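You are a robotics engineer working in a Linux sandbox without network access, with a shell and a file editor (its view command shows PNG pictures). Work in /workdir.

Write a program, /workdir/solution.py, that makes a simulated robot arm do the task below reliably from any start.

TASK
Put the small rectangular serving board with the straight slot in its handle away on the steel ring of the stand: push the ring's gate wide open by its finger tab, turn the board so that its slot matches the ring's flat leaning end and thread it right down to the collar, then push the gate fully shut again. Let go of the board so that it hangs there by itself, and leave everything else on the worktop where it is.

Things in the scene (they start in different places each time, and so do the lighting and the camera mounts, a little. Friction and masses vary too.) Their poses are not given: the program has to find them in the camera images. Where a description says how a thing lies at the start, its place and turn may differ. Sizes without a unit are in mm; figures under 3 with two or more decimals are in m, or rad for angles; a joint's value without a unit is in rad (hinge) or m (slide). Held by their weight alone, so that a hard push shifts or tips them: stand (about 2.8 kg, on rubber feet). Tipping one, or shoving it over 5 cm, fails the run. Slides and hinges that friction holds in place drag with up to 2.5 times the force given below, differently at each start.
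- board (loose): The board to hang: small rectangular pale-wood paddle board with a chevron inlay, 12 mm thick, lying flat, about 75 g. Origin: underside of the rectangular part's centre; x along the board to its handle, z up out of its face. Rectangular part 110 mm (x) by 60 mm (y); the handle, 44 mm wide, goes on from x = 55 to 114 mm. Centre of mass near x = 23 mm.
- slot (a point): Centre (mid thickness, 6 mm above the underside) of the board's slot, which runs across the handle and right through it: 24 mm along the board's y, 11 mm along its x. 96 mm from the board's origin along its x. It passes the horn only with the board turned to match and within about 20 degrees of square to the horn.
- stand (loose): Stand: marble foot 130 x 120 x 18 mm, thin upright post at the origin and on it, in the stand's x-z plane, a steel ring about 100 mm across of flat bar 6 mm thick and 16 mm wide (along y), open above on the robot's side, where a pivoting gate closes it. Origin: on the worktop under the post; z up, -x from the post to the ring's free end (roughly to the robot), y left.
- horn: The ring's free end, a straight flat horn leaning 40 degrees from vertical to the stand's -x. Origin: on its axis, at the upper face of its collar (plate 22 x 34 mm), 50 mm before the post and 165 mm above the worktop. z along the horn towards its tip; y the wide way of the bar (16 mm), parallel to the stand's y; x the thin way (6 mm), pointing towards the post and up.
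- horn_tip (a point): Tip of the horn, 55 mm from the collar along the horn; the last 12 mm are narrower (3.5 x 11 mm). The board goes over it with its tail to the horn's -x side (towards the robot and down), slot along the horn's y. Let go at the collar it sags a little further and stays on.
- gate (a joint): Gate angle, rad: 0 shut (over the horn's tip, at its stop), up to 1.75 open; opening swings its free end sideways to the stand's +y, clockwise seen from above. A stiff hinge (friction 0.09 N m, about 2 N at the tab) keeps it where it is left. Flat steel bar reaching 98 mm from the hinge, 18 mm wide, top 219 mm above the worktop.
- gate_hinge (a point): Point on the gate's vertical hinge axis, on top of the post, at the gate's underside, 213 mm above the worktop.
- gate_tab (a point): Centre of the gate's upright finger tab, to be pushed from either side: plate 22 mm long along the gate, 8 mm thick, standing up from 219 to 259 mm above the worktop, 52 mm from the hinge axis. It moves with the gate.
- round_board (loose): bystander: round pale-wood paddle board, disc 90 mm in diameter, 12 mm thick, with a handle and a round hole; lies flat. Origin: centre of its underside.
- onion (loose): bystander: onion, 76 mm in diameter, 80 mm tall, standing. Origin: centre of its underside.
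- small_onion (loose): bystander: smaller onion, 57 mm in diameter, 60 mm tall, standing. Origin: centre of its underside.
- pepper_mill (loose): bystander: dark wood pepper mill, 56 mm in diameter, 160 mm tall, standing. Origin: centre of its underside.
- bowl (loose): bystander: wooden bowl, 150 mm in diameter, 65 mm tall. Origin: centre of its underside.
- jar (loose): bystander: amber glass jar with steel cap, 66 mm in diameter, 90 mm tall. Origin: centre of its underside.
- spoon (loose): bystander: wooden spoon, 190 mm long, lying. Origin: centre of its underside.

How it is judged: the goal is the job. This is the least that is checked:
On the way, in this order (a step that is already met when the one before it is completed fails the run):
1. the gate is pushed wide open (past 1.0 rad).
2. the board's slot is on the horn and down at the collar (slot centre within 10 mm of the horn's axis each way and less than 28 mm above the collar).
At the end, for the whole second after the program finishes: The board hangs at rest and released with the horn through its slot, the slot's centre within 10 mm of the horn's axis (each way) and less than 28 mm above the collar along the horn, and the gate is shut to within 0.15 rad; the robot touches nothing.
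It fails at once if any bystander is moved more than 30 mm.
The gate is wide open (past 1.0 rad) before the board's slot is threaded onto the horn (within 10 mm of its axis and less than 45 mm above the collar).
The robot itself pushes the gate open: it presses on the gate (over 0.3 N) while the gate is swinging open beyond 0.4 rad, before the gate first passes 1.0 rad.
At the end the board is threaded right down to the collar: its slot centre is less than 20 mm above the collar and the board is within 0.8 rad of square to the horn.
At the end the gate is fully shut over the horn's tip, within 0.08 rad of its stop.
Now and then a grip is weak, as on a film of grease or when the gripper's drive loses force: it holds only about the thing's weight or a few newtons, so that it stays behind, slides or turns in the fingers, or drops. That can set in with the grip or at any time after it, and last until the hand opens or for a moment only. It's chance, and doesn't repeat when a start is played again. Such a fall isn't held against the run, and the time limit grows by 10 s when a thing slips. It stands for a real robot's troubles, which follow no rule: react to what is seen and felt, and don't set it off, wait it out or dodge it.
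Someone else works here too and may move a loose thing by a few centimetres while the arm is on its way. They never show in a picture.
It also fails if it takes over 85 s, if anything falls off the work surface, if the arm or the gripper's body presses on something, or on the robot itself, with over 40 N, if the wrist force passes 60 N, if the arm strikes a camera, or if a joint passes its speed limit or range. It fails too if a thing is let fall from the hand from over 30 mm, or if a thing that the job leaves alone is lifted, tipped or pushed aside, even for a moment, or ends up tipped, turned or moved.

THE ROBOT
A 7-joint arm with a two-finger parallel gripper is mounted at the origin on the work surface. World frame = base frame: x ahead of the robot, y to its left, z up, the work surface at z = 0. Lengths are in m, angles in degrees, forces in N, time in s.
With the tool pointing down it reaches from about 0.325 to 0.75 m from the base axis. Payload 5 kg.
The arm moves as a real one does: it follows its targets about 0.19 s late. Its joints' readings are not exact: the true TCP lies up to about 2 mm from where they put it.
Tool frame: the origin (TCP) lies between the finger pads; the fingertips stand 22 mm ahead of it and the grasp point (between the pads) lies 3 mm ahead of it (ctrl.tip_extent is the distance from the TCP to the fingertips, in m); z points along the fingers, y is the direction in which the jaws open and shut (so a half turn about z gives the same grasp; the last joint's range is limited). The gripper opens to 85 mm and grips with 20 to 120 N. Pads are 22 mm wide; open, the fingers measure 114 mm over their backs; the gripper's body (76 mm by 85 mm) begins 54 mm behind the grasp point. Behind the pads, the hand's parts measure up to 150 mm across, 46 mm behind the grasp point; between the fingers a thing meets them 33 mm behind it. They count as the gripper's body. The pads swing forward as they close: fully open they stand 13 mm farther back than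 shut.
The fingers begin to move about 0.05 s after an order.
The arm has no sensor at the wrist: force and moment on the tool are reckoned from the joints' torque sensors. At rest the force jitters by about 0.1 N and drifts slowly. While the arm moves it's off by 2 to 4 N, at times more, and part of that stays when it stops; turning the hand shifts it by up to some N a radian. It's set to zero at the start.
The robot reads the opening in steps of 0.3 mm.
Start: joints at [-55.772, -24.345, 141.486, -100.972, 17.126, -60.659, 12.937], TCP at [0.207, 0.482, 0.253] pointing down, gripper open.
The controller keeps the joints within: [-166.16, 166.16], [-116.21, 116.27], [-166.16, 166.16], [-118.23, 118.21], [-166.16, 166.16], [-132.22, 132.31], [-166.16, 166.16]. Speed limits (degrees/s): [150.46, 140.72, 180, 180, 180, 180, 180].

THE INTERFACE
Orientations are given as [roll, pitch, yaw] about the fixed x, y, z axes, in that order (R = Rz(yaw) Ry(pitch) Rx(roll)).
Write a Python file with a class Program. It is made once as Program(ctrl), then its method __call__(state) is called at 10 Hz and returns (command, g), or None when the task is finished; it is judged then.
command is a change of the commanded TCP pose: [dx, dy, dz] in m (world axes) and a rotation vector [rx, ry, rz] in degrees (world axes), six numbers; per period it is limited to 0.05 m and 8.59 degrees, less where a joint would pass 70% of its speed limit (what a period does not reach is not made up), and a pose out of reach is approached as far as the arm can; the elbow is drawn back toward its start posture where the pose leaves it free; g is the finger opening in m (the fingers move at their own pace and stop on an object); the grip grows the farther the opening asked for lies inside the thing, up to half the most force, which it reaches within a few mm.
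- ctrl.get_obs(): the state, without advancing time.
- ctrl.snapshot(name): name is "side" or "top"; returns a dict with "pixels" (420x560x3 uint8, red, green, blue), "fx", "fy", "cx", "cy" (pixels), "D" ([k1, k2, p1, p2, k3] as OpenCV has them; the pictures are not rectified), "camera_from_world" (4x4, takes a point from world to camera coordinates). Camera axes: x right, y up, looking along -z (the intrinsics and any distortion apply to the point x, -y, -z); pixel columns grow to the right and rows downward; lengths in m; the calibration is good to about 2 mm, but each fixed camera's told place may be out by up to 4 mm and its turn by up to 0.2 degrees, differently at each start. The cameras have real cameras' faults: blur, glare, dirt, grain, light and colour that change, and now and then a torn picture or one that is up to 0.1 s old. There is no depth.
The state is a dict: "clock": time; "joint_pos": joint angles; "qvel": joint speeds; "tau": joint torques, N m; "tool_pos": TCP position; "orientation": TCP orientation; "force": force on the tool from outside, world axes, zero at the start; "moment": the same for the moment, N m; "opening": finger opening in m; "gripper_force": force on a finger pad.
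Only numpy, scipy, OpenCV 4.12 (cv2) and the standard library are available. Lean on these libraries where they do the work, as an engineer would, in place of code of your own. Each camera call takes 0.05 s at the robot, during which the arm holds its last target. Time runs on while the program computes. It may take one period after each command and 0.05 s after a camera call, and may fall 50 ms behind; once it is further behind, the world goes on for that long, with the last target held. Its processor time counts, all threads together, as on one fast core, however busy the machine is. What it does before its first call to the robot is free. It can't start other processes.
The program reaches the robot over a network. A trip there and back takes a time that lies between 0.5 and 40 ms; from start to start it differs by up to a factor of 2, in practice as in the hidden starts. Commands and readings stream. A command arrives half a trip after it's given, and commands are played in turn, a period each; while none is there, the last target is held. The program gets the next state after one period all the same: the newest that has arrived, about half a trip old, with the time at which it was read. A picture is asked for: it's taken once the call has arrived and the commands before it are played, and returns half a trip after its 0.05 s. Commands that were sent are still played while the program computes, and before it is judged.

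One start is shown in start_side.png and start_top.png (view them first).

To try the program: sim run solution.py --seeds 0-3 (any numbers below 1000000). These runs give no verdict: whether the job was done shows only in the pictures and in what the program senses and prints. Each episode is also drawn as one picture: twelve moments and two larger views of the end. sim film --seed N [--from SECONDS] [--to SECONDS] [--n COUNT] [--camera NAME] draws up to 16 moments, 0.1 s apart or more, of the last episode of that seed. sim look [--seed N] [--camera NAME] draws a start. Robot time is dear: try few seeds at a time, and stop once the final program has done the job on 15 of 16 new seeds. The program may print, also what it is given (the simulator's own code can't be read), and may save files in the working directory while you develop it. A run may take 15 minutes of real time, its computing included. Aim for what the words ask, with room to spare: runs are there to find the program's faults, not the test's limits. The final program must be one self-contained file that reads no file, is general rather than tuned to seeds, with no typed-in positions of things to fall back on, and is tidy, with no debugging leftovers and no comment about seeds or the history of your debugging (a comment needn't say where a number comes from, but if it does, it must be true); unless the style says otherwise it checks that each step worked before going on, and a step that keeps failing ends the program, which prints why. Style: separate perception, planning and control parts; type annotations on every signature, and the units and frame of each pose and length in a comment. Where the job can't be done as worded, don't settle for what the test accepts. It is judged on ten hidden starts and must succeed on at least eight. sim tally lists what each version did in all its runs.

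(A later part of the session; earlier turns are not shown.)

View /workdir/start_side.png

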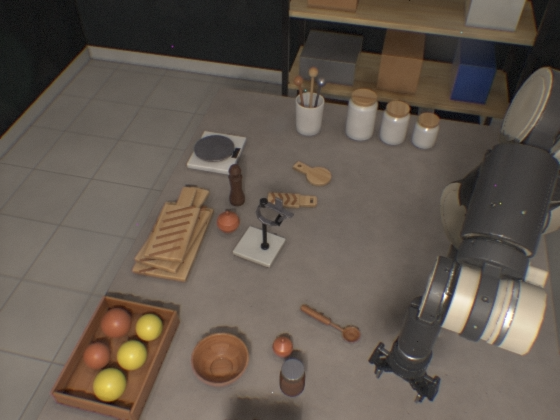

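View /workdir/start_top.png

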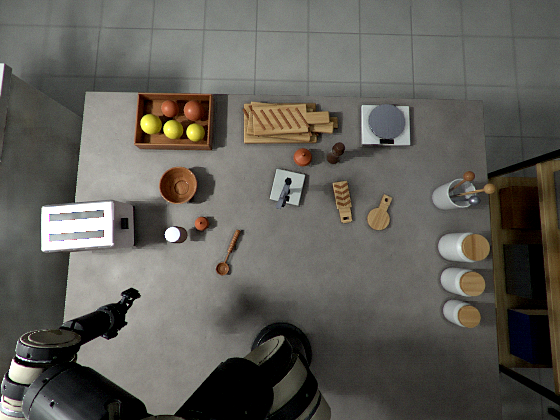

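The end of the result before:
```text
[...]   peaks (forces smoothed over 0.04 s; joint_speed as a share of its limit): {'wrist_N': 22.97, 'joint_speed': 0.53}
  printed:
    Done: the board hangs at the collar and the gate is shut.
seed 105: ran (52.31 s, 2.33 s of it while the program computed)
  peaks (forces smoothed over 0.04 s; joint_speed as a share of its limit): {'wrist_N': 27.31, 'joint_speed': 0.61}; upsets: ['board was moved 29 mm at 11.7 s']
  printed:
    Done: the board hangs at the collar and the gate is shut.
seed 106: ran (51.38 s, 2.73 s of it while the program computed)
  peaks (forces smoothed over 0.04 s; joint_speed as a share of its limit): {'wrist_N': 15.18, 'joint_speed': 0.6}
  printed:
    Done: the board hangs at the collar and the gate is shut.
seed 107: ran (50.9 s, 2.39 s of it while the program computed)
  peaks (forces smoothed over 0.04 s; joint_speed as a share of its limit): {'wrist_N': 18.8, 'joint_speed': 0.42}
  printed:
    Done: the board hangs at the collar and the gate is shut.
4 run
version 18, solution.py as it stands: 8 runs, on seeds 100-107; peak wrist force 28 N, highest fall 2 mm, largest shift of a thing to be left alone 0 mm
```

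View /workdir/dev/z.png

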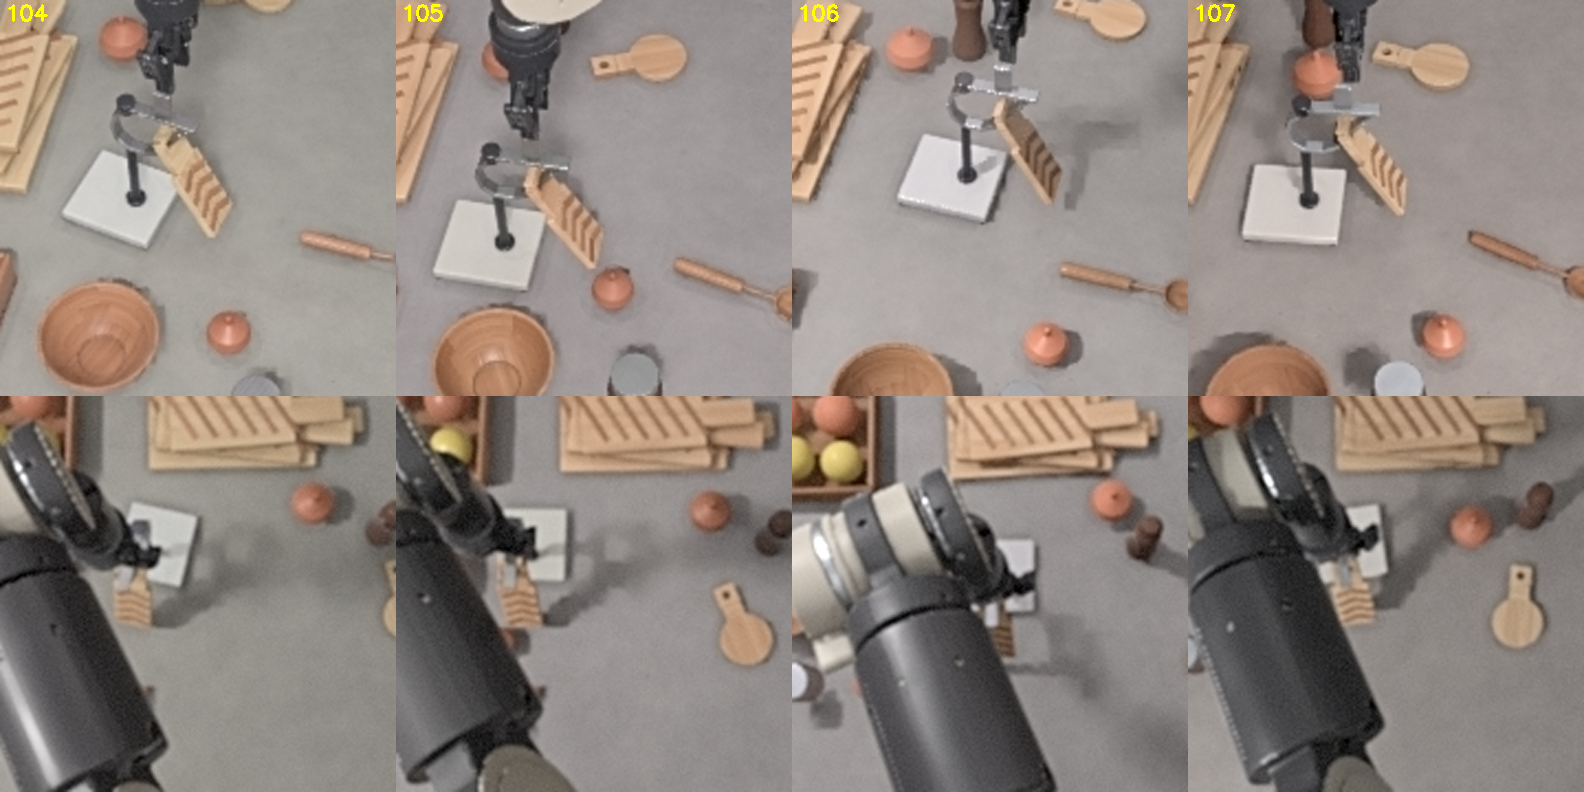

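```bash
cd /workdir && sim run solution.py --seeds 108-111 | grep -v drawn; python3 dev/ends.py 108 109 110 111; sim tally | tail -1
```

View /workdir/dev/z.png

```text
seed 108: ran (65.39 s, 3.38 s of it while the program computed)
  peaks (forces smoothed over 0.04 s; joint_speed as a share of its limit): {'wrist_N': 20.91, 'joint_speed': 0.57}; upsets: ['board was moved 27 mm at 10.2 s']
  printed:
    The board slipped out of the fingers.
    Done: the board hangs at the collar and the gate is shut.
seed 109: ran (51.61 s, 3.0 s of it while the program computed)
  peaks (forces smoothed over 0.04 s; joint_speed as a share of its limit): {'wrist_N': 12.09, 'joint_speed': 0.59}
  printed:
    Done: the board hangs at the collar and the gate is shut.
seed 110: ran (49.98 s, 2.94 s of it while the program computed)
  peaks (forces smoothed over 0.04 s; joint_speed as a share of its limit): {'wrist_N': 17.07, 'joint_speed': 0.49}
  printed:
    Done: the board hangs at the collar and the gate is shut.
seed 111: ran (69.54 s, 3.42 s of it while the program computed)
  peaks (forces smoothed over 0.04 s; joint_speed as a share of its limit): {'wrist_N': 20.84, 'joint_speed': 0.51}
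  printed:
    The board slipped out of the fingers.
    The board has moved in the fingers.
    Done: the board hangs at the collar and the gate is shut.
4 run
version 18, solution.py as it stands: 12 runs, on seeds 100-111; peak wrist force 28 N, highest fall 29 mm, largest shift of a thing to be left alone 0 mm
```

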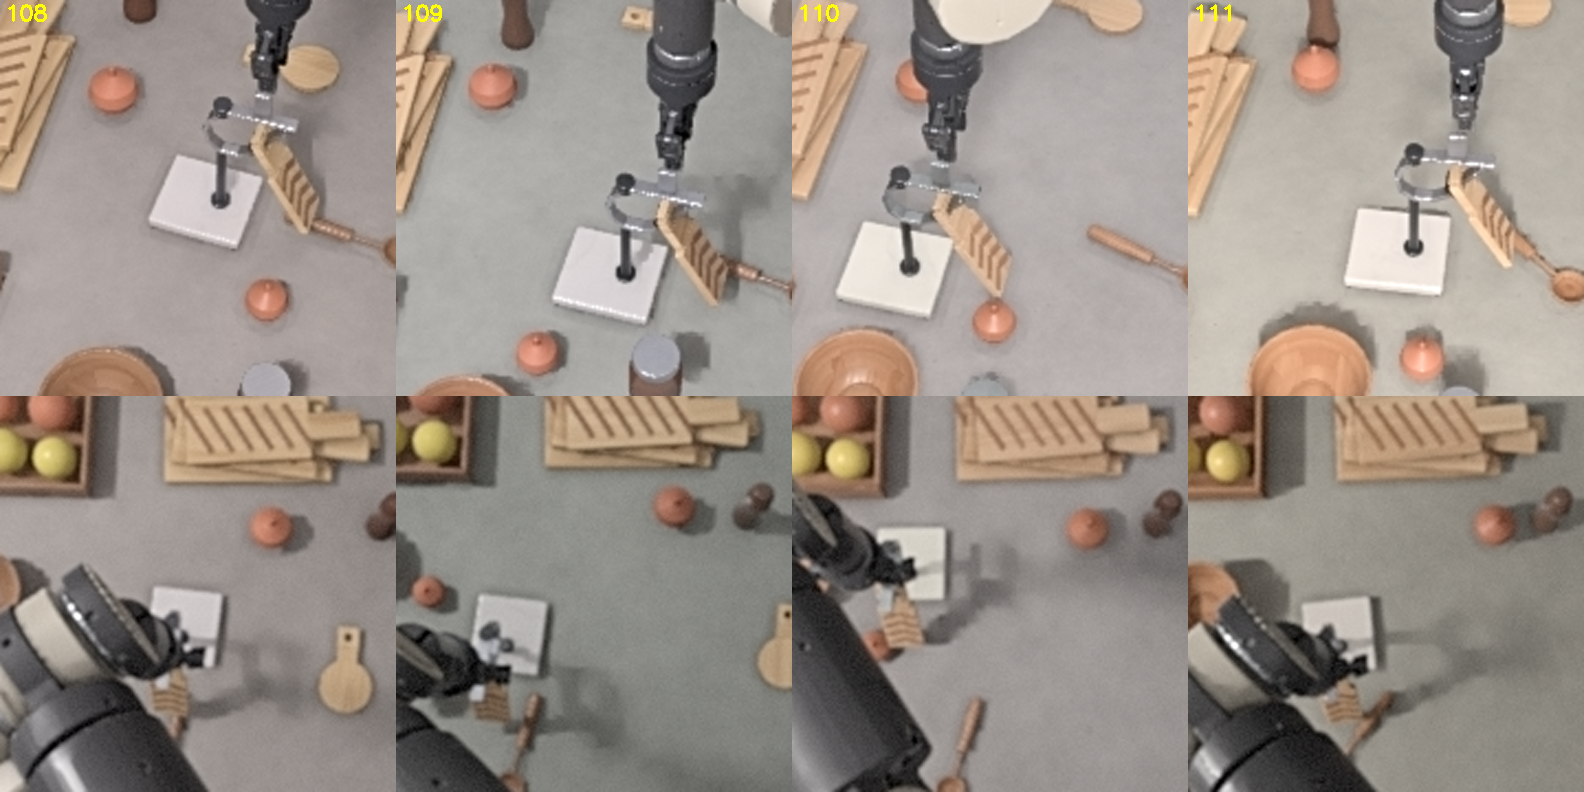

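```bash
cd /workdir && sim film --seed 111 --from 12 --to 42 --n 16; sim film --seed 108 --from 12 --to 34 --n 16; sim --help 2>&1 | head -20
```

```text
picture: /workdir/pics/part_2_111.png
picture: /workdir/pics/part_3_108.png
usage: sim [-h] {run,look,film,tally} ...

positional arguments:
  {run,look,film,tally}

options:
  -h, --help            show this help message and exit
```

View /workdir/pics/part_2_111.png

View /workdir/pics/part_3_108.png

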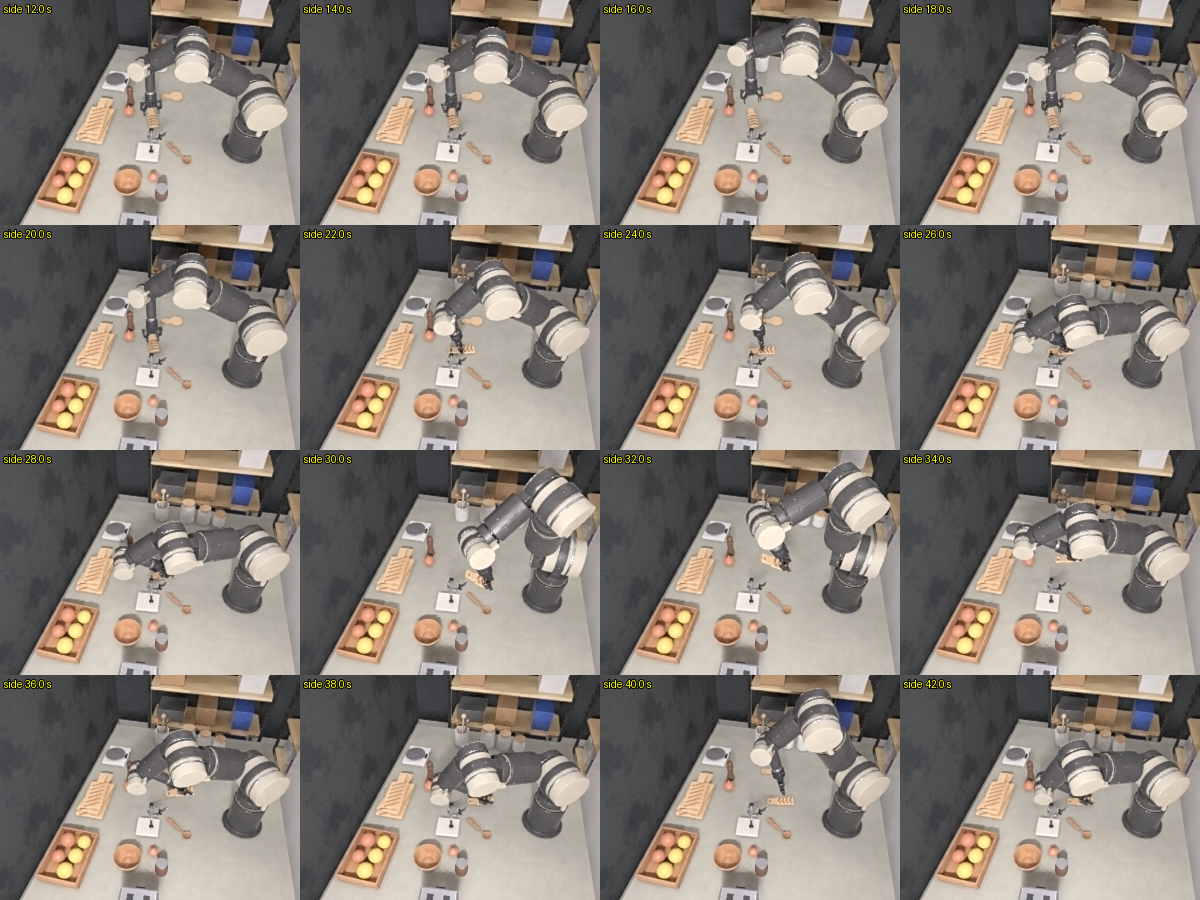

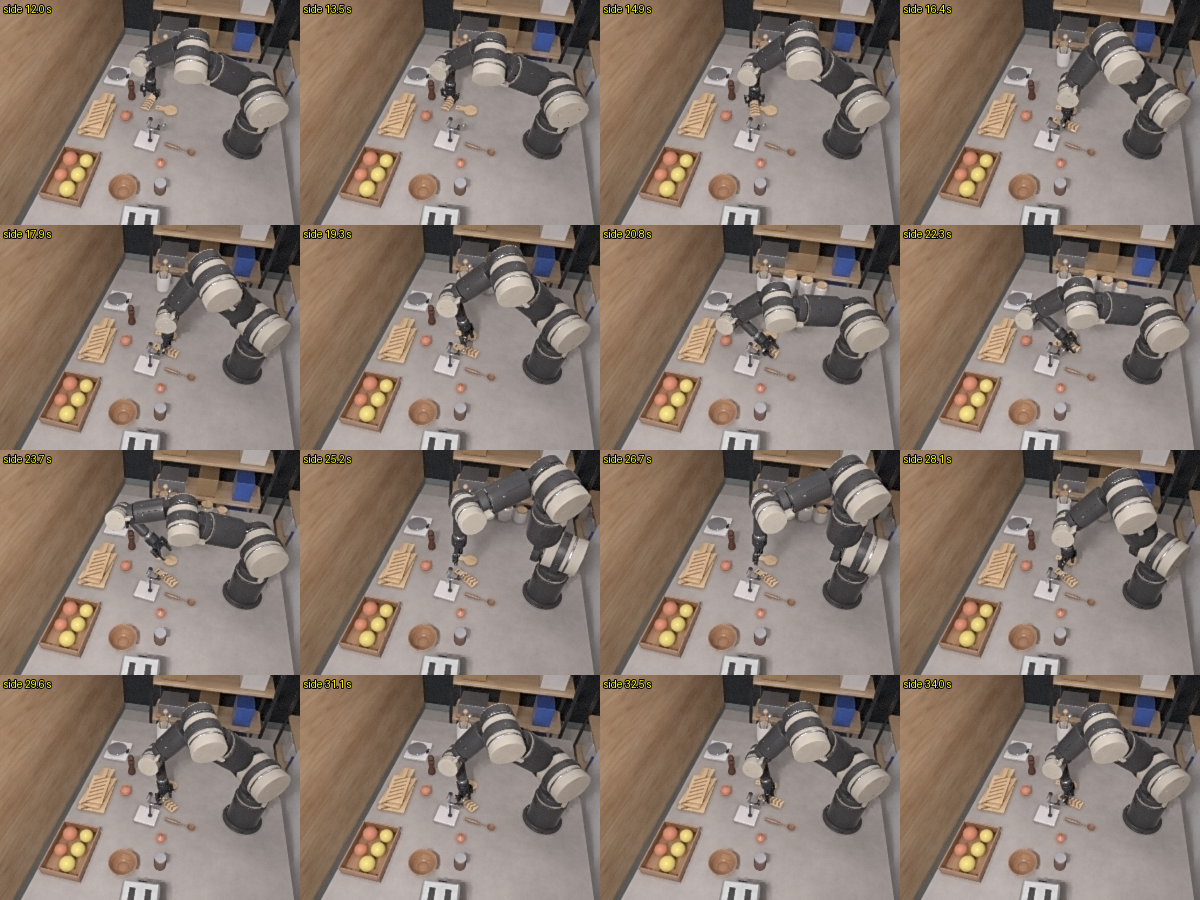

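```bash
cd /workdir && a=$(sim film --seed 108 --from 22.4 --to 23.9 --n 16 | cut -d' ' -f2); b=$(sim film --seed 111 --from 35 --to 39.5 --n 16| cut -d' ' -f2); python3 - $a $b <<'E'
import sys,cv2,numpy as np
o=[]
for f in sys.argv[1:]:
    im=cv2.imread(f);t=[]
    for k in range(16):
        c=im[k//4*225:k//4*225+225,k%4*300:k%4*300+300];z=cv2.resize(c[85:150,135:200],None,fx=3,fy=3,interpolation=cv2.INTER_CUBIC);z[:14,:60]=c[:14,:60];t.append(z)
    o+=[np.hstack(t[:8]),np.hstack(t[8:])]
cv2.imwrite('dev/z.png',np.vstack(o))
E
```

View /workdir/dev/z.png

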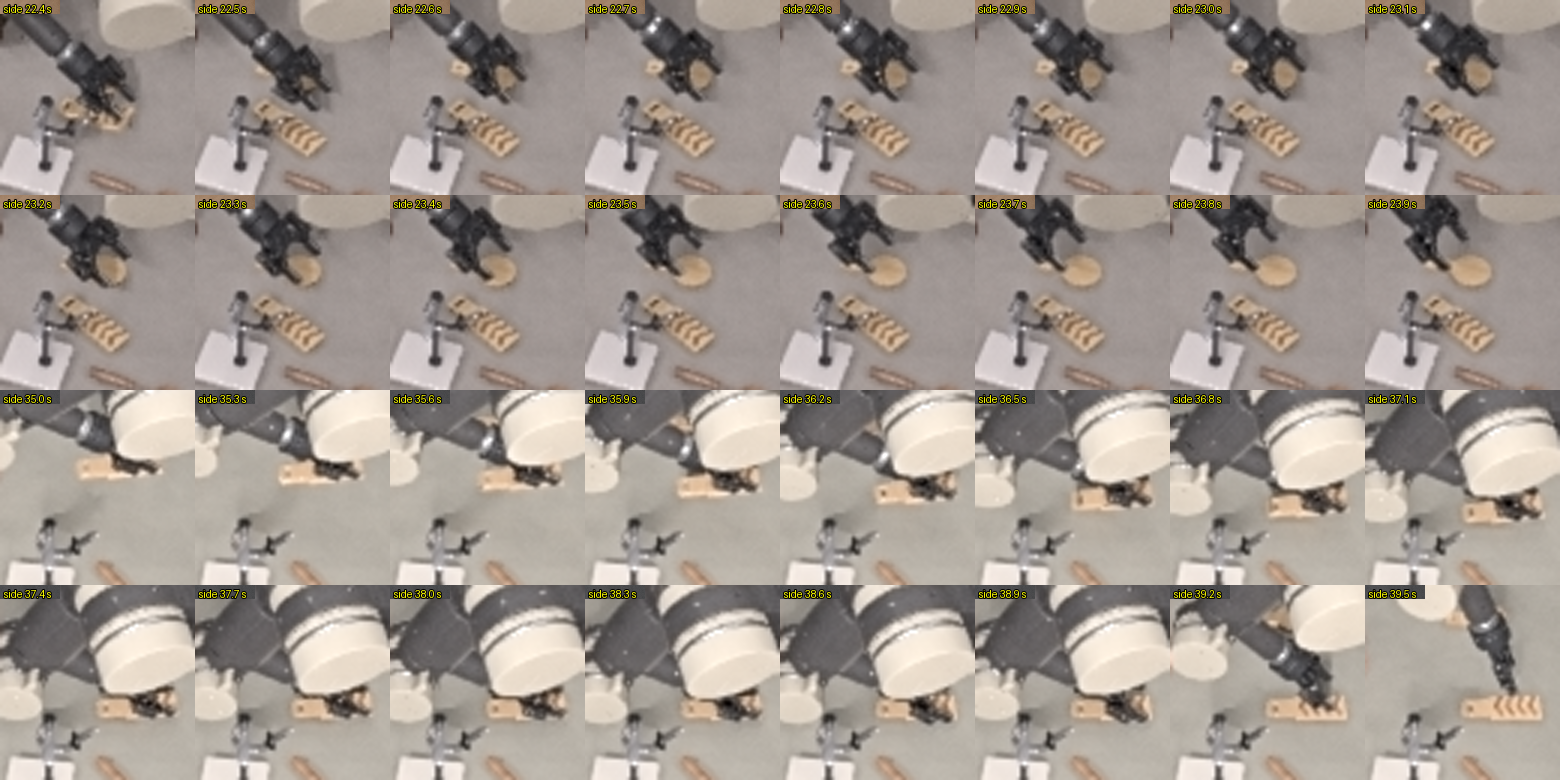

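```bash
cd /workdir && dev/go 108 | cut -c1-150; sim run solution.py --seeds 112-115 | grep -v drawn; python3 dev/ends.py 112 113 114 115; sim tally | tail -2
```

View /workdir/dev/z.png

```text
seed 108: ran (64.39 s, 3.38 s of it while the program computed)
  peaks (forces smoothed over 0.04 s; joint_speed as a share of its limit): {'wrist_N': 15.13, 'joint_speed': 0.61}; upsets: ['board was moved 27 mm a
      3.8       find_stand [549.6 125.4  -4.9]
      5.1   8.1 swing_gate 1.3170726760290563 [-109  -44  128  -84   36  -70  110]
     11.1       find_board [ 632.2 -185.8 -101.9] 0.71
      8.9  11.1 hover_over_board  [-158  -55  149  -72   29  -60   90]
     11.1       staging [457.1 -19.2 -15. ] Grip(along=0.023, lean=np.float64(0.0), flipped=False)
     11.1  14.1 grasp True [-161  -62  154  -75   31  -49   86]
     16.5  16.8 ease_grip  [-137  -42  164 -117   27  -25   21]
     18.8       find_board [454.9 -19.8 -14.8] 0.75
     17.9  18.8 hover_over_board  [-132  -34  153 -112   25  -42   21]
     18.8  22.1 grasp True [-158  -79  164  -55   38 -101   14]
     24.6       find_stand [549.5 125.5  -4.5]
     24.6       find_raised_board [-0.3  4.3 -3.8] -39.3
     24.6       measure_grip None
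    The board has moved in the fingers.
     24.6       staging [397.2 -16.  -15. ] Grip(along=-0.049, lean=1.0471975511965976, flipped=False)
     27.9  28.2 ease_grip  [-160  -72  157  -46   42 -123   19]
     31.3  31.6 ease_grip  [-155  -78  162  -66   40  -99    8]
     24.6  32.7 lay_board_down  [-155  -79  162  -66   41  -98    8]
     33.9       find_board [396.7 -16.8 -14.1] 0.78
     32.7  33.9 hover_over_board  [-128  -40  144 -111   35  -54    9]
     33.9  37.2 grasp True [-153  -75  161  -72   39  -92    7]
     39.7       find_stand [549.5 125.6  -4.6]
     39.7       find_raised_board [-0.7 -0.1  0. ] 1.3
     39.7       measure_grip [ 1.1 -0.1 -2.5]
    plan 55 [[0.0, 0.0], [1.0, -3.0], [3.0, -3.0], [4.0, -6.0]]
     45.8       centre 0 True [3.2 0. ]
     48.2       centre 1 True [3.2 2.2]
     39.7  50.8 THREAD True [3.2 2.1] peak 8.8 [-116  -37  157 -111   33  -50   23]
     53.8       find_stand [549.4 125.7  -4.8]
     53.8       find_raised_board [ 8.2  4.  -2.3] -23.1
     53.8       find_hung_board 4.8
     51.3  53.8 check_board True [-106  -19  139  -95   13  -71   35]
     56.2       find_stand [549.3 125.9  -4.5]
     57.6  60.6 swing_gate 1.0812040278688073 [-115  -17  156 -106    8  -59   42]
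     53.8  63.1 shut_gate  [-107  -13  147 -100    7  -69   43]
    Done: the board hangs at the collar and the gate is shut.
    log 35279
1 run
seed 112: ran (43.63 s, 2.8 s of it while the program computed)
  peaks (forces smoothed over 0.04 s; joint_speed as a share of its limit): {'wrist_N': 19.74, 'joint_speed': 0.45}
  printed:
    Done: the board hangs at the collar and the gate is shut.
seed 113: ran (50.9 s, 2.82 s of it while the program computed)
  peaks (forces smoothed over 0.04 s; joint_speed as a share of its limit): {'wrist_N': 19.84, 'joint_speed': 0.46}
  printed:
    Done: the board hangs at the collar and the gate is shut.
seed 114: ran (42.63 s, 2.29 s of it while the program computed)
  peaks (forces smoothed over 0.04 s; joint_speed as a share of its limit): {'wrist_N': 15.57, 'joint_speed': 0.52}
  printed:
    Done: the board hangs at the collar and the gate is shut.
seed 115: ran (51.75 s, 2.42 s of it while the program computed)
  peaks (forces smoothed over 0.04 s; joint_speed as a share of its limit): {'wrist_N': 23.72, 'joint_speed': 0.47}
  printed:
    Done: the board hangs at the collar and the gate is shut.
4 run
version 18, solution.py as it stands: 16 runs, on seeds 100-115; peak wrist force 28 N, highest fall 29 mm, largest shift of a thing to be left alone 0 mm
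version 19, dev/dbg.py: 1 runs, on seeds 108; peak wrist force 15 N, highest fall 2 mm, largest shift of a thing to be left alone 0 mm
```

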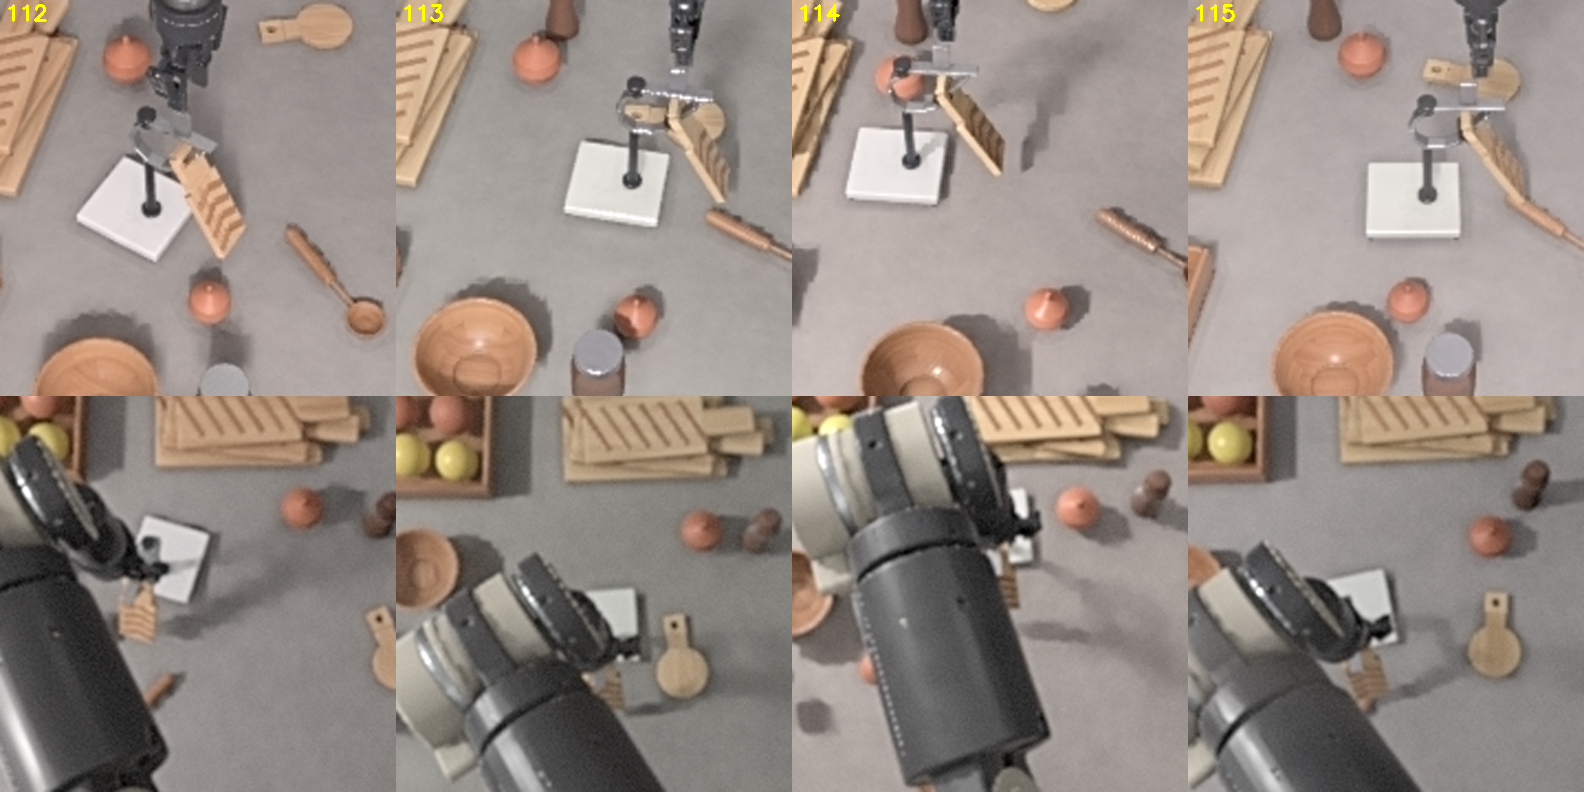

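```bash
cd /workdir && python3 dev/tr.py 35279 21.3 23.4 | cut -c1-110; python3 - <<'E'
import pickle
L=pickle.load(open('/workdir/dev/runs/35279.pkl','rb'));print([(i,L['looks'][min(f[0],len(L['looks']))-1][0],len(f[3])) for i,f in enumerate(L['fits'])])
E
python3 dev/big.py 35279 7 10
```

View /workdir/dev/z.png

```text
21.4 grasp [421.8 -10.5  22.3] [-0.4 -0.4  0.2] [ 5.1 -2.9 11. ] j59.3 o59.5 g10.4
21.5 grasp [421.8 -10.5  22.3] [-0.4 -0.4  1.2] [ 5.5 -3.  14.4] j59.3 o59.5 g10.8
21.6 grasp [421.8 -10.5  22.3] [-0.4 -0.4  1.2] [ 6.2 -3.1 12.8] j59.3 o59.5 g10.8
21.7 grasp [421.9 -10.5  22.4] [-0.5 -0.5  1.1] [ 1.8 -3.3  0.8] j59.3 o59.5 g10.6
21.8 grasp [421.8 -10.5  22.8] [-0.5 -0.5  0.7] [ 1.7 -3.4 -1.3] j50.0 o59.5 g10.7
21.9 grasp [421.8 -10.5  23.1] [-0.4 -0.5  0.4] [ 0.7 -3.  -2.2] j50.0 o57.3 g65.2
22.0 grasp [421.6 -10.5  23.4] [-0.3 -0.4  0.1] [ 0.5 -2.8 -1.9] j50.0 o57.0 g63.5
22.1  [421.5 -10.5  23.5] [-0.1 -0.4  7.5] [ 1.  -2.9 -2. ] j50.0 o57.0 g63.5
22.2  [421.4 -10.7  23.6] [-0.  -0.3 22.4] [ 1.1 -2.1 -2.5] j50.0 o57.0 g63.5
22.3  [420.5 -11.1  25.5] [ 0.8  0.2 43. ] [ 1.5 -2.6 -3.8] j50.0 o57.0 g63.5
22.4  [419.4 -11.5  32.9] [ 1.9  0.6 65.6] [ 1.5 -2.  -4.4] j50.0 o57.0 g63.6
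22.5  [419.6 -11.4  48.2] [ 1.8  0.5 80.2] [-0.6 -1.4 -5. ] j50.0 o57.0 g63.6
22.6  [420.6 -10.9  71.6] [ 0.7 -0.  86.9] [ 1.2 -1.8 -5.3] j50.0 o57.0 g63.6
22.7  [421.9 -10.3 100.1] [-0.5 -0.6 88.4] [-0.2 -1.9 -4.8] j50.0 o57.0 g63.7
22.8  [422.8  -9.9 130.5] [-3.2  5.5 81.9] [ 0.7 -3.  -3.2] j50.0 o57.0 g63.7
22.9  [423.1  -9.8 160.7] [-7.6 20.  68.2] [ 2.4 -1.9 -1.6] j50.0 o57.0 g63.7
23.0  [422.3  -8.9 187.2] [-14.2  40.9  50.6] [ 0.4 -2.8 -4.3] j50.0 o57.0 g63.7
23.1  [419.2  -3.7 208.3] [-22.9  64.2  31. ] [ 1.1 -2.3 -1.9] j50.0 o57.0 g63.6
23.2  [414.7   9.5 222.9] [-32.9  79.2  16.4] [ 2.6 -5.3 -2.6] j50.0 o57.0 g63.6
23.3  [407.4  31.2 231.5] [-40.6  81.7   7. ] [ 2.1 -3.4 -2. ] j50.0 o57.0 g63.6
23.4  [396.5  58.8 236.6] [-41.4  70.6  -0.9] [ 1.7 -4.4 -1.8] j50.0 o57.0 g63.6
[(0, '  0.0', 134), (1, '  0.0', 17), (2, '  0.0', 17), (3, '  3.8', 134), (4, ' 11.1', 17), (5, ' 18.8', 17), (6, ' 24.6', 134), (7, ' 24.6', 17), (8, ' 33.9', 17), (9, ' 39.7', 134), (10, ' 39.7', 17), (11, ' 53.8', 134), (12, ' 53.8', 17), (13, ' 56.2', 134)]
```

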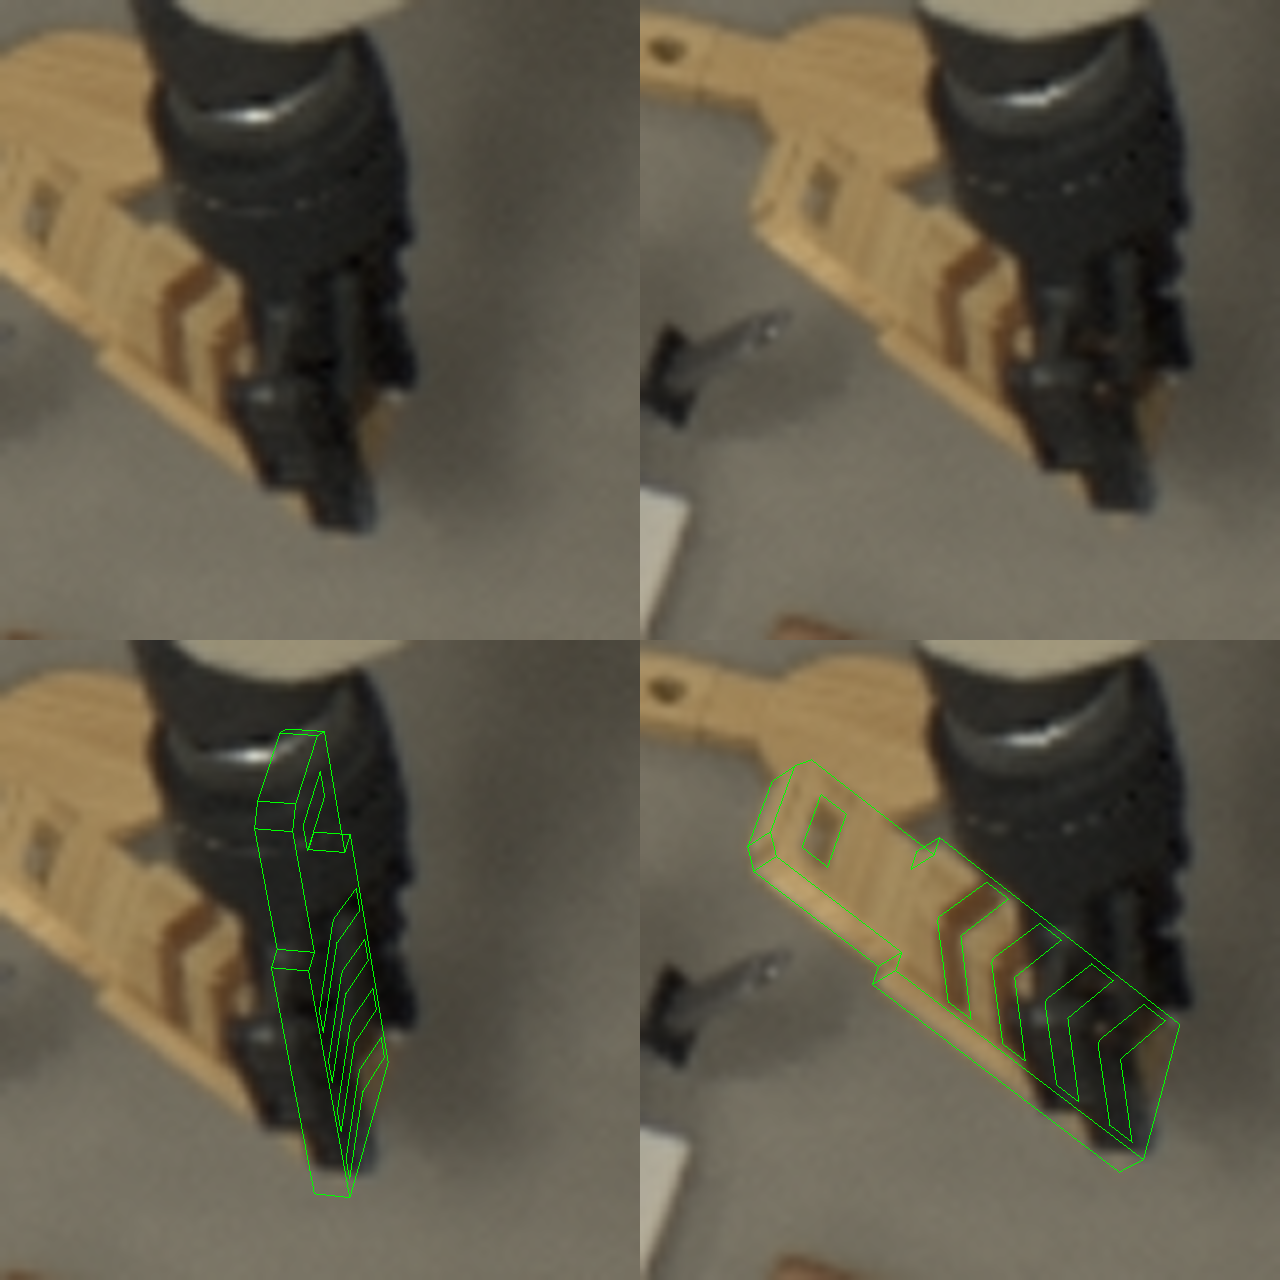

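```bash
cd /workdir && cat > dev/held.py <<'E'
import sys,pickle,glob,os;sys.path.insert(0,'/workdir')
import solution as S
from solution import *
np.set_printoptions(precision=2,suppress=True,linewidth=220)
class C:
    def snapshot(s,n):return s.d
rec=[];mt=cv2.matchTemplate
def spy(a,p,m,mask=None):
    r=mt(a,p,m,mask=mask)
    if mask is not None:rec.append((np.nan_to_num(r,posinf=0).max(),(mask*(p>.5)).sum()/(p>.5).sum()))
    return r
cv2.matchTemplate=spy
c=C();e=Perception(c)
for f in sorted(glob.glob('/workdir/dev/runs/*.pkl'),key=os.path.getmtime):
    D=pickle.load(open(f,'rb'))
    if 'thread' not in D or 'looks' not in D:continue
    B=D['thread'][0][2];g=min(HANGING_GRIPS,key=lambda g:np.abs(g.tool()-B).sum())
    for l in D['looks']:
        t=float(l[0]);st=min(D['log'],key=lambda x:abs(x[1]['clock']-t))[1]
        if t>0 and abs(st['opening']-.058)<.003 and l[4][2,3]>.17:
            c.d=dict(l[2],pixels=l[1]);v=e.look();v.from_world=l[3];v.eye=inv(l[3])[:3,3];b=l[4]@inv(g.tool());rec.clear()
            m,d=e.measure_grip(v,b,b@g.pivot(),(e.hand,l[4]));r=np.array(rec);k=np.argsort(-r[:,0])
            print(os.path.basename(f),t,round(np.degrees(g.lean)),round(np.degrees(d),1),None if m is None else m*1e3,'score',r[:10,0],'vis',r[:10,1],'rest',r[10:,0].max().round(2),r[10:,1].min().round(2))
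E
OMP_NUM_THREADS=1 python3 dev/held.py
```

```text
50885.pkl 50.6 40 -2.6 [-0.92 -1.71 -2.58] score [0.51 0.53 0.57 0.57 0.74 0.76 0.64 0.53 0.42 0.36] vis [0.16 0.24 0.32 0.39 0.44 0.48 0.51 0.52 0.54 0.55] rest 0.53 0.23
75601.pkl 26.3 50 1.1 [ 4.31 -1.82 -1.85] score [0.43 0.39 0.59 0.59 0.61 0.66 0.64 0.61 0.56 0.5 ] vis [0.   0.02 0.14 0.28 0.37 0.43 0.48 0.51 0.54 0.56] rest 0.43 0.38
10283.pkl 23.5 50 -1.0 [-1.   -3.39 -1.91] score [0.79 0.4  0.67 0.71 0.85 0.89 0.82 0.75 0.68 0.52] vis [0.   0.04 0.16 0.28 0.36 0.42 0.46 0.49 0.51 0.53] rest 0.42 0.42
76448.pkl 26.6 30 0.0 [-4.16 -1.1  -3.65] score [0.38 0.39 0.48 0.56 0.76 0.85 0.79 0.66 0.54 0.5 ] vis [0.26 0.36 0.43 0.48 0.51 0.54 0.55 0.57 0.57 0.58] rest 0.51 0.1
62303.pkl 24.7 40 2.4 [-1.39 -1.76 -2.44] score [0.18 0.27 0.52 0.68 0.74 0.92 0.87 0.73 0.63 0.56] vis [0.04 0.18 0.32 0.4  0.46 0.51 0.55 0.58 0.6  0.61] rest 0.49 0.24
61557.pkl 22.8 55 -30.2 None score [0.93 0.27 0.64 0.71 0.77 0.81 0.83 0.79 0.73 0.66] vis [0.   0.   0.06 0.17 0.26 0.34 0.4  0.44 0.46 0.48] rest 0.57 0.33
9414.pkl 25.6 55 -25.0 None score [0.98 0.84 0.51 0.79 0.94 0.97 0.94 0.92 0.86 0.79] vis [0.04 0.04 0.04 0.09 0.15 0.21 0.25 0.3  0.33 0.34] rest 0.68 0.27
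26892.pkl 25.0 55 -30.2 None score [ 0.97 -0.05  0.6   0.67  0.69  0.79  0.82  0.78  0.7   0.55] vis [0.   0.   0.06 0.18 0.28 0.36 0.41 0.44 0.47 0.48] rest 0.47 0.42
45182.pkl 19.0 40 -1.7 [-5.44  0.96 -4.36] score [0.63 0.54 0.58 0.6  0.78 0.79 0.66 0.54 0.49 0.43] vis [0.13 0.24 0.34 0.42 0.47 0.51 0.53 0.55 0.56 0.57] rest 0.47 0.22
45182.pkl 34.7 40 -25.5 None score [0.66 0.63 0.63 0.63 0.53 0.45 0.33 0.36 0.47 0.5 ] vis [0.12 0.23 0.33 0.41 0.46 0.5  0.52 0.54 0.55 0.56] rest 0.5 0.21
45182.pkl 47.2 40 -2.1 [ 0.03 -2.64 -2.03] score [0.58 0.49 0.5  0.57 0.73 0.74 0.62 0.49 0.43 0.4 ] vis [0.12 0.22 0.33 0.41 0.47 0.51 0.53 0.55 0.57 0.58] rest 0.48 0.23
36535.pkl 18.6 30 -0.3 [-2.46  2.25 -3.96] score [0.15 0.32 0.46 0.5  0.77 0.96 0.8  0.55 0.43 0.39] vis [0.23 0.33 0.41 0.47 0.51 0.55 0.56 0.58 0.6  0.6 ] rest 0.41 0.18
36535.pkl 32.8 30 -0.4 [-3.14  2.8  -4.3 ] score [0.2  0.33 0.48 0.51 0.78 0.96 0.8  0.57 0.45 0.4 ] vis [0.23 0.34 0.42 0.48 0.52 0.55 0.57 0.59 0.6  0.61] rest 0.41 0.18
46033.pkl 26.5 50 -0.2 [-0.14  0.87 -2.51] score [0.77 0.01 0.3  0.67 0.82 0.91 0.86 0.75 0.61 0.48] vis [0.   0.03 0.21 0.36 0.45 0.52 0.57 0.6  0.62 0.64] rest 0.39 0.35
35279.pkl 24.6 55 -39.3 None score [0.84 0.26 0.52 0.68 0.74 0.76 0.74 0.69 0.62 0.56] vis [0.   0.   0.08 0.23 0.35 0.42 0.47 0.51 0.53 0.55] rest 0.51 0.47
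35279.pkl 39.7 55 1.3 [ 1.09 -0.15 -2.45] score [0.72 0.27 0.53 0.7  0.73 0.77 0.74 0.67 0.6  0.54] vis [0.   0.   0.08 0.24 0.35 0.42 0.47 0.51 0.54 0.56] rest 0.49 0.46
```

```bash
cd /workdir && PYTHONPATH=dev python3 - <<'E'
from ed import *
rep('''                          occluders: list[Part], reach: int = 7) -> tuple[Array, float] | None:''','''                          hand: Part, reach: int, least_score: float) -> tuple[Array, float] | None:''')
rep('''        or None if it is not within `reach` pixels.
        """
        hidden = view.silhouette(*occluders)''','''        or None if nothing within `reach` pixels matches it with `least_score`.
        """
        hidden = view.silhouette(hand)''')
rep('''            matches.append((score, *np.linalg.solve(to_pixels''','''            score *= min(1, 5 * patch.visible[pattern > 0.5].mean())  # a sliver beside the hand would match anything
            matches.append((score, *np.linalg.solve(to_pixels''')
rep('''        if score < self.SURE_SCORE:
            return None

        def place''','''        if score < least_score:
            return None

        def place''')
rep('''        seen = self.find_raised_board(view, pivot, board, np.radians(np.arange(-30, 130, 6)), [hand])''',
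'''        droops = np.radians(np.arange(-30, 130, 6))
        seen = self.find_raised_board(view, pivot, board, droops, hand, 7, self.FAINT_SCORE)''')
rep('''        seen = self.find_raised_board(view, board @ SLOT, board, np.radians(np.arange(-45, 1, 5)), [hand], 12)''',
'''        sags = np.radians(np.arange(-45, 1, 5))
        seen = self.find_raised_board(view, board @ SLOT, board, sags, hand, 12, self.SURE_SCORE)''')
save()
E
awk 'length>120{print FNR": "length}' solution.py; OMP_NUM_THREADS=1 python3 dev/held.py | cut -c1-60; sed -n '/^class Perception/,/^# ---.*planning/p' solution.py
```

```text
50885.pkl 50.6 40 -2.6 [-0.92 -1.71 -2.58] score [0.51 0.53 
75601.pkl 26.3 50 1.1 [ 4.31 -1.82 -1.85] score [0.43 0.39 0
10283.pkl 23.5 50 -1.0 [-1.   -3.39 -1.91] score [0.79 0.4  
76448.pkl 26.6 30 0.0 [-4.16 -1.1  -3.65] score [0.38 0.39 0
62303.pkl 24.7 40 2.4 [-1.39 -1.76 -2.44] score [0.18 0.27 0
61557.pkl 22.8 55 -0.5 [ 1.46 -0.07 -2.62] score [0.93 0.27 
9414.pkl 25.6 55 -1.4 [-0.6  -1.57 -2.51] score [0.98 0.84 0
26892.pkl 25.0 55 0.5 [ 1.61 -0.1  -2.5 ] score [ 0.97 -0.05
45182.pkl 19.0 40 -1.7 [-5.44  0.96 -4.36] score [0.63 0.54 
45182.pkl 34.7 40 -19.4 None score [0.66 0.63 0.63 0.63 0.53
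45182.pkl 47.2 40 -2.1 [ 0.03 -2.64 -2.03] score [0.58 0.49 
36535.pkl 18.6 30 -0.3 [-2.46  2.25 -3.96] score [0.15 0.32 
36535.pkl 32.8 30 -0.4 [-3.14  2.8  -4.3 ] score [0.2  0.33 
46033.pkl 26.5 50 -0.2 [-0.14  0.87 -2.51] score [0.77 0.01 
35279.pkl 24.6 55 1.3 [ 1.62  0.26 -2.51] score [0.84 0.26 0
35279.pkl 39.7 55 1.3 [ 1.09 -0.15 -2.45] score [0.72 0.27 0
class Perception:
    """Finds the stand and the board. Once the arm is at work only the side camera sees past it."""

    SURE_SCORE = 0.58  # correlation above which a thing counts as found
    FAINT_SCORE = 0.4  # the same for a thing that is half hidden or badly lit
    GRIP_SAG = 0.003  # how far a held board's slot usually sinks along its normal, m
    NEARBY = np.array([0.07, 0.07])  # how far a thing is sought from where it was, m along the world's x and y
    TEMPLATE_ORIGIN = 0.030  # middle of the board's templates, m along its x

    def __init__(self, ctrl: Any) -> None:
        self.ctrl = ctrl
        self.side_bias = np.zeros(3)  # correction of the side camera's place, m, world
        self.bystanders: dict[str, Array] = {}  # per camera, the pixels of other wooden things at the start
        self.board_fell = False  # out of sight or onto its face, so that its inlay cannot be relied on
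        self.board, self.hand = board_mesh(), hand_mesh()
        self.board_templates = {}
        for yaw in np.radians(np.arange(-180, 180, 5)):
            body, slot, inlay = (template(group, pose(yaw=yaw) @ pose(-self.TEMPLATE_ORIGIN))
                                 for group in ([BOARD_OUTLINE], [SLOT_OUTLINE], CHEVRONS))
            self.board_templates[yaw] = (body + 0.5 * (inlay - slot), detail(-inlay - slot))
        self.round_templates = {yaw: [template(ROUND_BOARD_OUTLINES, pose(yaw=yaw) @ pose(-self.TEMPLATE_ORIGIN))]
                                for yaw in np.radians(np.arange(-180, 180, 12))}

    def look(self, camera: str = "side") -> View:
        shots = [self.ctrl.snapshot(camera) for _ in range(3)]
        return View(camera, shots, *((0.8, self.side_bias) if camera == "side" else (0.55, np.zeros(3))))

    def survey(self, gate_angle: float) -> tuple[Array, Array, Obstacles]:
        """With the arm out of the way: the stand's and board's poses, and the bystanders."""
        self.side_bias = np.zeros(3)
        views = top, side = self.look("top"), self.look("side")
        stand = self.find_stand(side, gate_angle, None, [])
        if stand is None:
            raise TaskError("the stand is not to be seen")
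        stand_part = stand_mesh(gate_angle), stand
        masked = [(view, view.silhouette(stand_part)) for view in views]
        rough = max((self.search_board(view, None, hidden)[0] for view, hidden in masked),
                    key=lambda guess: sum(self.search_board(view, guess, hidden)[1] for view, hidden in masked))
        sightings = [self.find_board(view, rough, stand_part) for view in views]
        found = [board for board, score in sightings if score > self.FAINT_SCORE]
        if not found:
            raise TaskError("the board is not to be seen lying on the worktop")
        board, disagreement = found[0], (found[0] - found[-1])[:3, 3]
        if np.linalg.norm(disagreement) > 0.018:
            board, disagreement = max(sightings, key=lambda match: match[1])[0], np.zeros(3)
        for view in views:
            wood = (view.warmth() > 0.15) & ~ndimage.binary_dilation(view.silhouette((self.board, board)), iterations=4)
            self.bystanders.setdefault(view.name, ndimage.binary_dilation(wood))
        obstacles = Obstacles(top, side, (self.board, board), stand_part, self.find_round_board(views, board))
        self.side_bias = 0.6 * disagreement  # the top camera is the more accurate on the worktop
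        return pose(*self.side_bias) @ stand, pose(*-0.4 * disagreement) @ board, obstacles

    def find_stand(self, view: View, gate_angle: float, near: Array | None,
                   occluders: list[Part]) -> Array | None:
        """The stand's pose, sought by its white foot and dark post."""
        centre, span = (REACH_CENTRE, REACH_SPAN) if near is None else (near[:2, 3], self.NEARBY)
        yaws = np.radians(np.arange(-44, 45, 4)) if near is None else yaw_of(near) + np.radians(np.arange(-20, 21, 4))
        away = centre - view.eye[:2]
        post = template([rectangle(0, 95, 6), disc(15)], pose(yaw=np.arctan2(away[1], away[0])))
        templates = {yaw: [template([rectangle(-45, 85, 60)], pose(yaw=yaw)) * (1 - post) - post] for yaw in yaws}
        rough, score = search_plane(view, [view.brightness()], FOOT_HEIGHT, templates, centre, span)
        if score < self.FAINT_SCORE:
            return None
        return refine_on_worktop(view, stand_mesh(gate_angle), rough, view.silhouette(*occluders))

    def find_board(self, view: View, near: Array | None, stand: Part, *occluders: Part) -> tuple[Array, float]:
        """The pose of the board lying on the worktop or the stand's foot, and its score in the picture."""
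        hidden = view.silhouette(stand, *occluders)
        rough, score = self.search_board(view, near, hidden)
        spine = transform(inv(stand[1]) @ rough, corners([(x, 0) for x in (-50, 23, 109)], 0))
        on_foot = np.all(np.abs(spine[:, :2] - FOOT_CENTRE) < FOOT_SPAN + 0.005, axis=1)
        sight = view.eye - rough[:3, 3]
        rough = pose(*sight / sight[2] * FOOT_HEIGHT * max(on_foot[1], on_foot.any() / 2)) @ rough
        return refine_on_worktop(view, self.board, rough, hidden), score

    def search_board(self, view: View, near: Array | None, hidden: Array) -> tuple[Array, float]:
        """The rough pose at which the worktop looks most like the board, and the score there."""
        centre, span, templates = REACH_CENTRE, REACH_SPAN, self.board_templates
        if near is not None:
            centre, span = (near @ pose(self.TEMPLATE_ORIGIN))[:2, 3], self.NEARBY
            templates = {yaw: t for yaw, t in templates.items() if abs(wrap(yaw - yaw_of(near))) < 0.8}
        mixes = [(0.5, 0.5)]  # of its shape and its inlay
        if self.board_fell:
            hidden, mixes = hidden | self.bystanders[view.name], [*mixes, (0.75, 0)]
        channels = [self.woodiness(view, hidden), np.clip(detail(view.brightness()), -0.2, 0.2) * ~hidden]
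        rough, score = search_plane(view, channels, BOARD_THICKNESS, templates, centre, span, mixes)
        return rough @ pose(-self.TEMPLATE_ORIGIN), score

    def find_round_board(self, views: Sequence[View], board: Array) -> Part | None:
        """The one bystander that the hand may pass closely over."""
        for view in views:
            wood = np.clip(view.warmth(), 0, 0.4) * ~view.silhouette((self.board, board))
            rough, score = search_plane(view, [wood], BOARD_THICKNESS, self.round_templates, REACH_CENTRE, REACH_SPAN)
            if score > 0.85:
                return round_board_mesh(), rough @ pose(-self.TEMPLATE_ORIGIN)
        return None

    @staticmethod
    def woodiness(view: View, hidden: Array) -> Array:
        """Warmth, with hidden pixels filled in from their surroundings."""
        warm = (np.clip(view.warmth(), 0, 0.8) * ~hidden).astype(np.float32)
        seen = cv2.GaussianBlur((~hidden).astype(np.float32), (0, 0), 3)
        return np.where(hidden, cv2.GaussianBlur(warm, (0, 0), 3) / (seen + 0.05), warm)

    def find_raised_board(self, view: View, pivot: Array, board: Array, pitches: Array,
                          hand: Part, reach: int, least_score: float) -> tuple[Array, float] | None:
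        """How a board off the worktop differs from pose `board`, if it can turn about `pivot`'s y.

        Returns its shift square to the line of sight (m, world) and its pitch about the pivot,
        or None if nothing within `reach` pixels matches it with `least_score`.
        """
        hidden = view.silhouette(hand)
        in_pivot = inv(pivot) @ board
        sight = transform(board, SLOT[:3, 3]) - view.eye
        across = np.linalg.svd(sight[None])[2][1:]  # two unit vectors square to the line of sight
        to_pixels = (view.project(view.eye + sight + 0.01 * across) - view.project(view.eye + sight)).T / 0.01
        warm = self.woodiness(view, hidden)
        shades = np.array([0.0] + [{"inlay": 1.5, "slot": 0.5}.get(n, 1.0) for n in self.board.names[1:]], np.float32)
        matches = []
        for pitch in pitches:
            frame = pivot @ pose(pitch=pitch) @ in_pivot
            patch = Patch(view, self.board, frame, hidden)
            pattern = cv2.GaussianBlur(patch.coverage(frame) @ shades, (0, 0), view.blur)
            rows, columns = pattern.shape
            around = cv2.getRectSubPix(warm, (columns + 2 * reach, rows + 2 * reach),
                                       tuple(patch.corner + (np.array([columns, rows]) - 1) / 2))
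            mask = (ndimage.binary_dilation(pattern > 0.5, iterations=4) & patch.visible).astype(np.float32)
            scores = np.nan_to_num(cv2.matchTemplate(around, pattern, cv2.TM_CCOEFF_NORMED, mask=mask), posinf=0)
            _, score, _, offset = cv2.minMaxLoc(scores)
            score *= min(1, 5 * patch.visible[pattern > 0.5].mean())  # a sliver beside the hand would match anything
            matches.append((score, *np.linalg.solve(to_pixels, np.subtract(offset, reach)), pitch))
        score, *rough = max(matches)
        if score < least_score:
            return None

        def place(x: Array) -> Array:
            return pose(*(rough + x)[:2] @ across) @ pivot @ pose(pitch=rough[2] + x[2]) @ in_pivot
        found = rough + refine(view, self.board, place, (0.001, 0.001, 0.015), hidden)
        return found[:2] @ across, float(found[2])

    def measure_grip(self, view: View, board: Array, pivot: Array, hand: Part) -> tuple[Array | None, float]:
        """For a held board that the arm's readings put at `board`: its slot's displacement and its droop.

        The displacement (m, world) is None if the board has slipped too far for threading.
        """
        droops = np.radians(np.arange(-30, 130, 6))
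        seen = self.find_raised_board(view, pivot, board, droops, hand, 7, self.FAINT_SCORE)
        if seen is None:
            return None, np.pi / 2
        shift, droop = seen
        slot = (board @ SLOT)[:3, 3]
        moved = shift + transform(pivot @ pose(pitch=droop) @ inv(pivot), slot) - slot
        # One camera gives no depth: take the likeliest mix of the arm's and the camera's
        # errors (world axes) and of the board's slide, twist and droop in the fingers (its own).
        lever = np.linalg.norm(slot - pivot[:3, 3])
        in_hand = board[:3, :3] * [0.003, 0.035 * lever, (0.02 + max(abs(droop) - 0.06, 0)) * lever]
        precision = inv(np.diag([0.003, 0.003, 0.0012]) ** 2 + in_hand @ in_hand.T)
        sight = slot - view.eye
        moved -= sight * (sight @ precision @ (moved + self.GRIP_SAG * board[:3, 2])) / (sight @ precision @ sight)
        return (moved if abs(droop) < 0.14 and np.linalg.norm(moved) < 0.022 else None), droop

    def find_hung_board(self, view: View, stand: Array, hand: Part) -> float | None:
        """Height (m) above the collar at which the board hangs on the horn; None if it does not."""
        board = on_horn(stand, HORN_LENGTH / 3, 0)
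        sags = np.radians(np.arange(-45, 1, 5))
        seen = self.find_raised_board(view, board @ SLOT, board, sags, hand, 12, self.SURE_SCORE)
        if seen is None:
            return None
        horn = stand @ HORN
        directions = np.column_stack([horn[:3, 1], horn[:3, 2], board[:3, 3] - view.eye])
        sideways, rise, _ = np.linalg.solve(directions, seen[0])
        height = HORN_LENGTH / 3 + rise
        return height if abs(sideways) < 0.012 and -0.008 < height < HORN_LENGTH else None


# ----------------------------------------------------------------------------- planning
```

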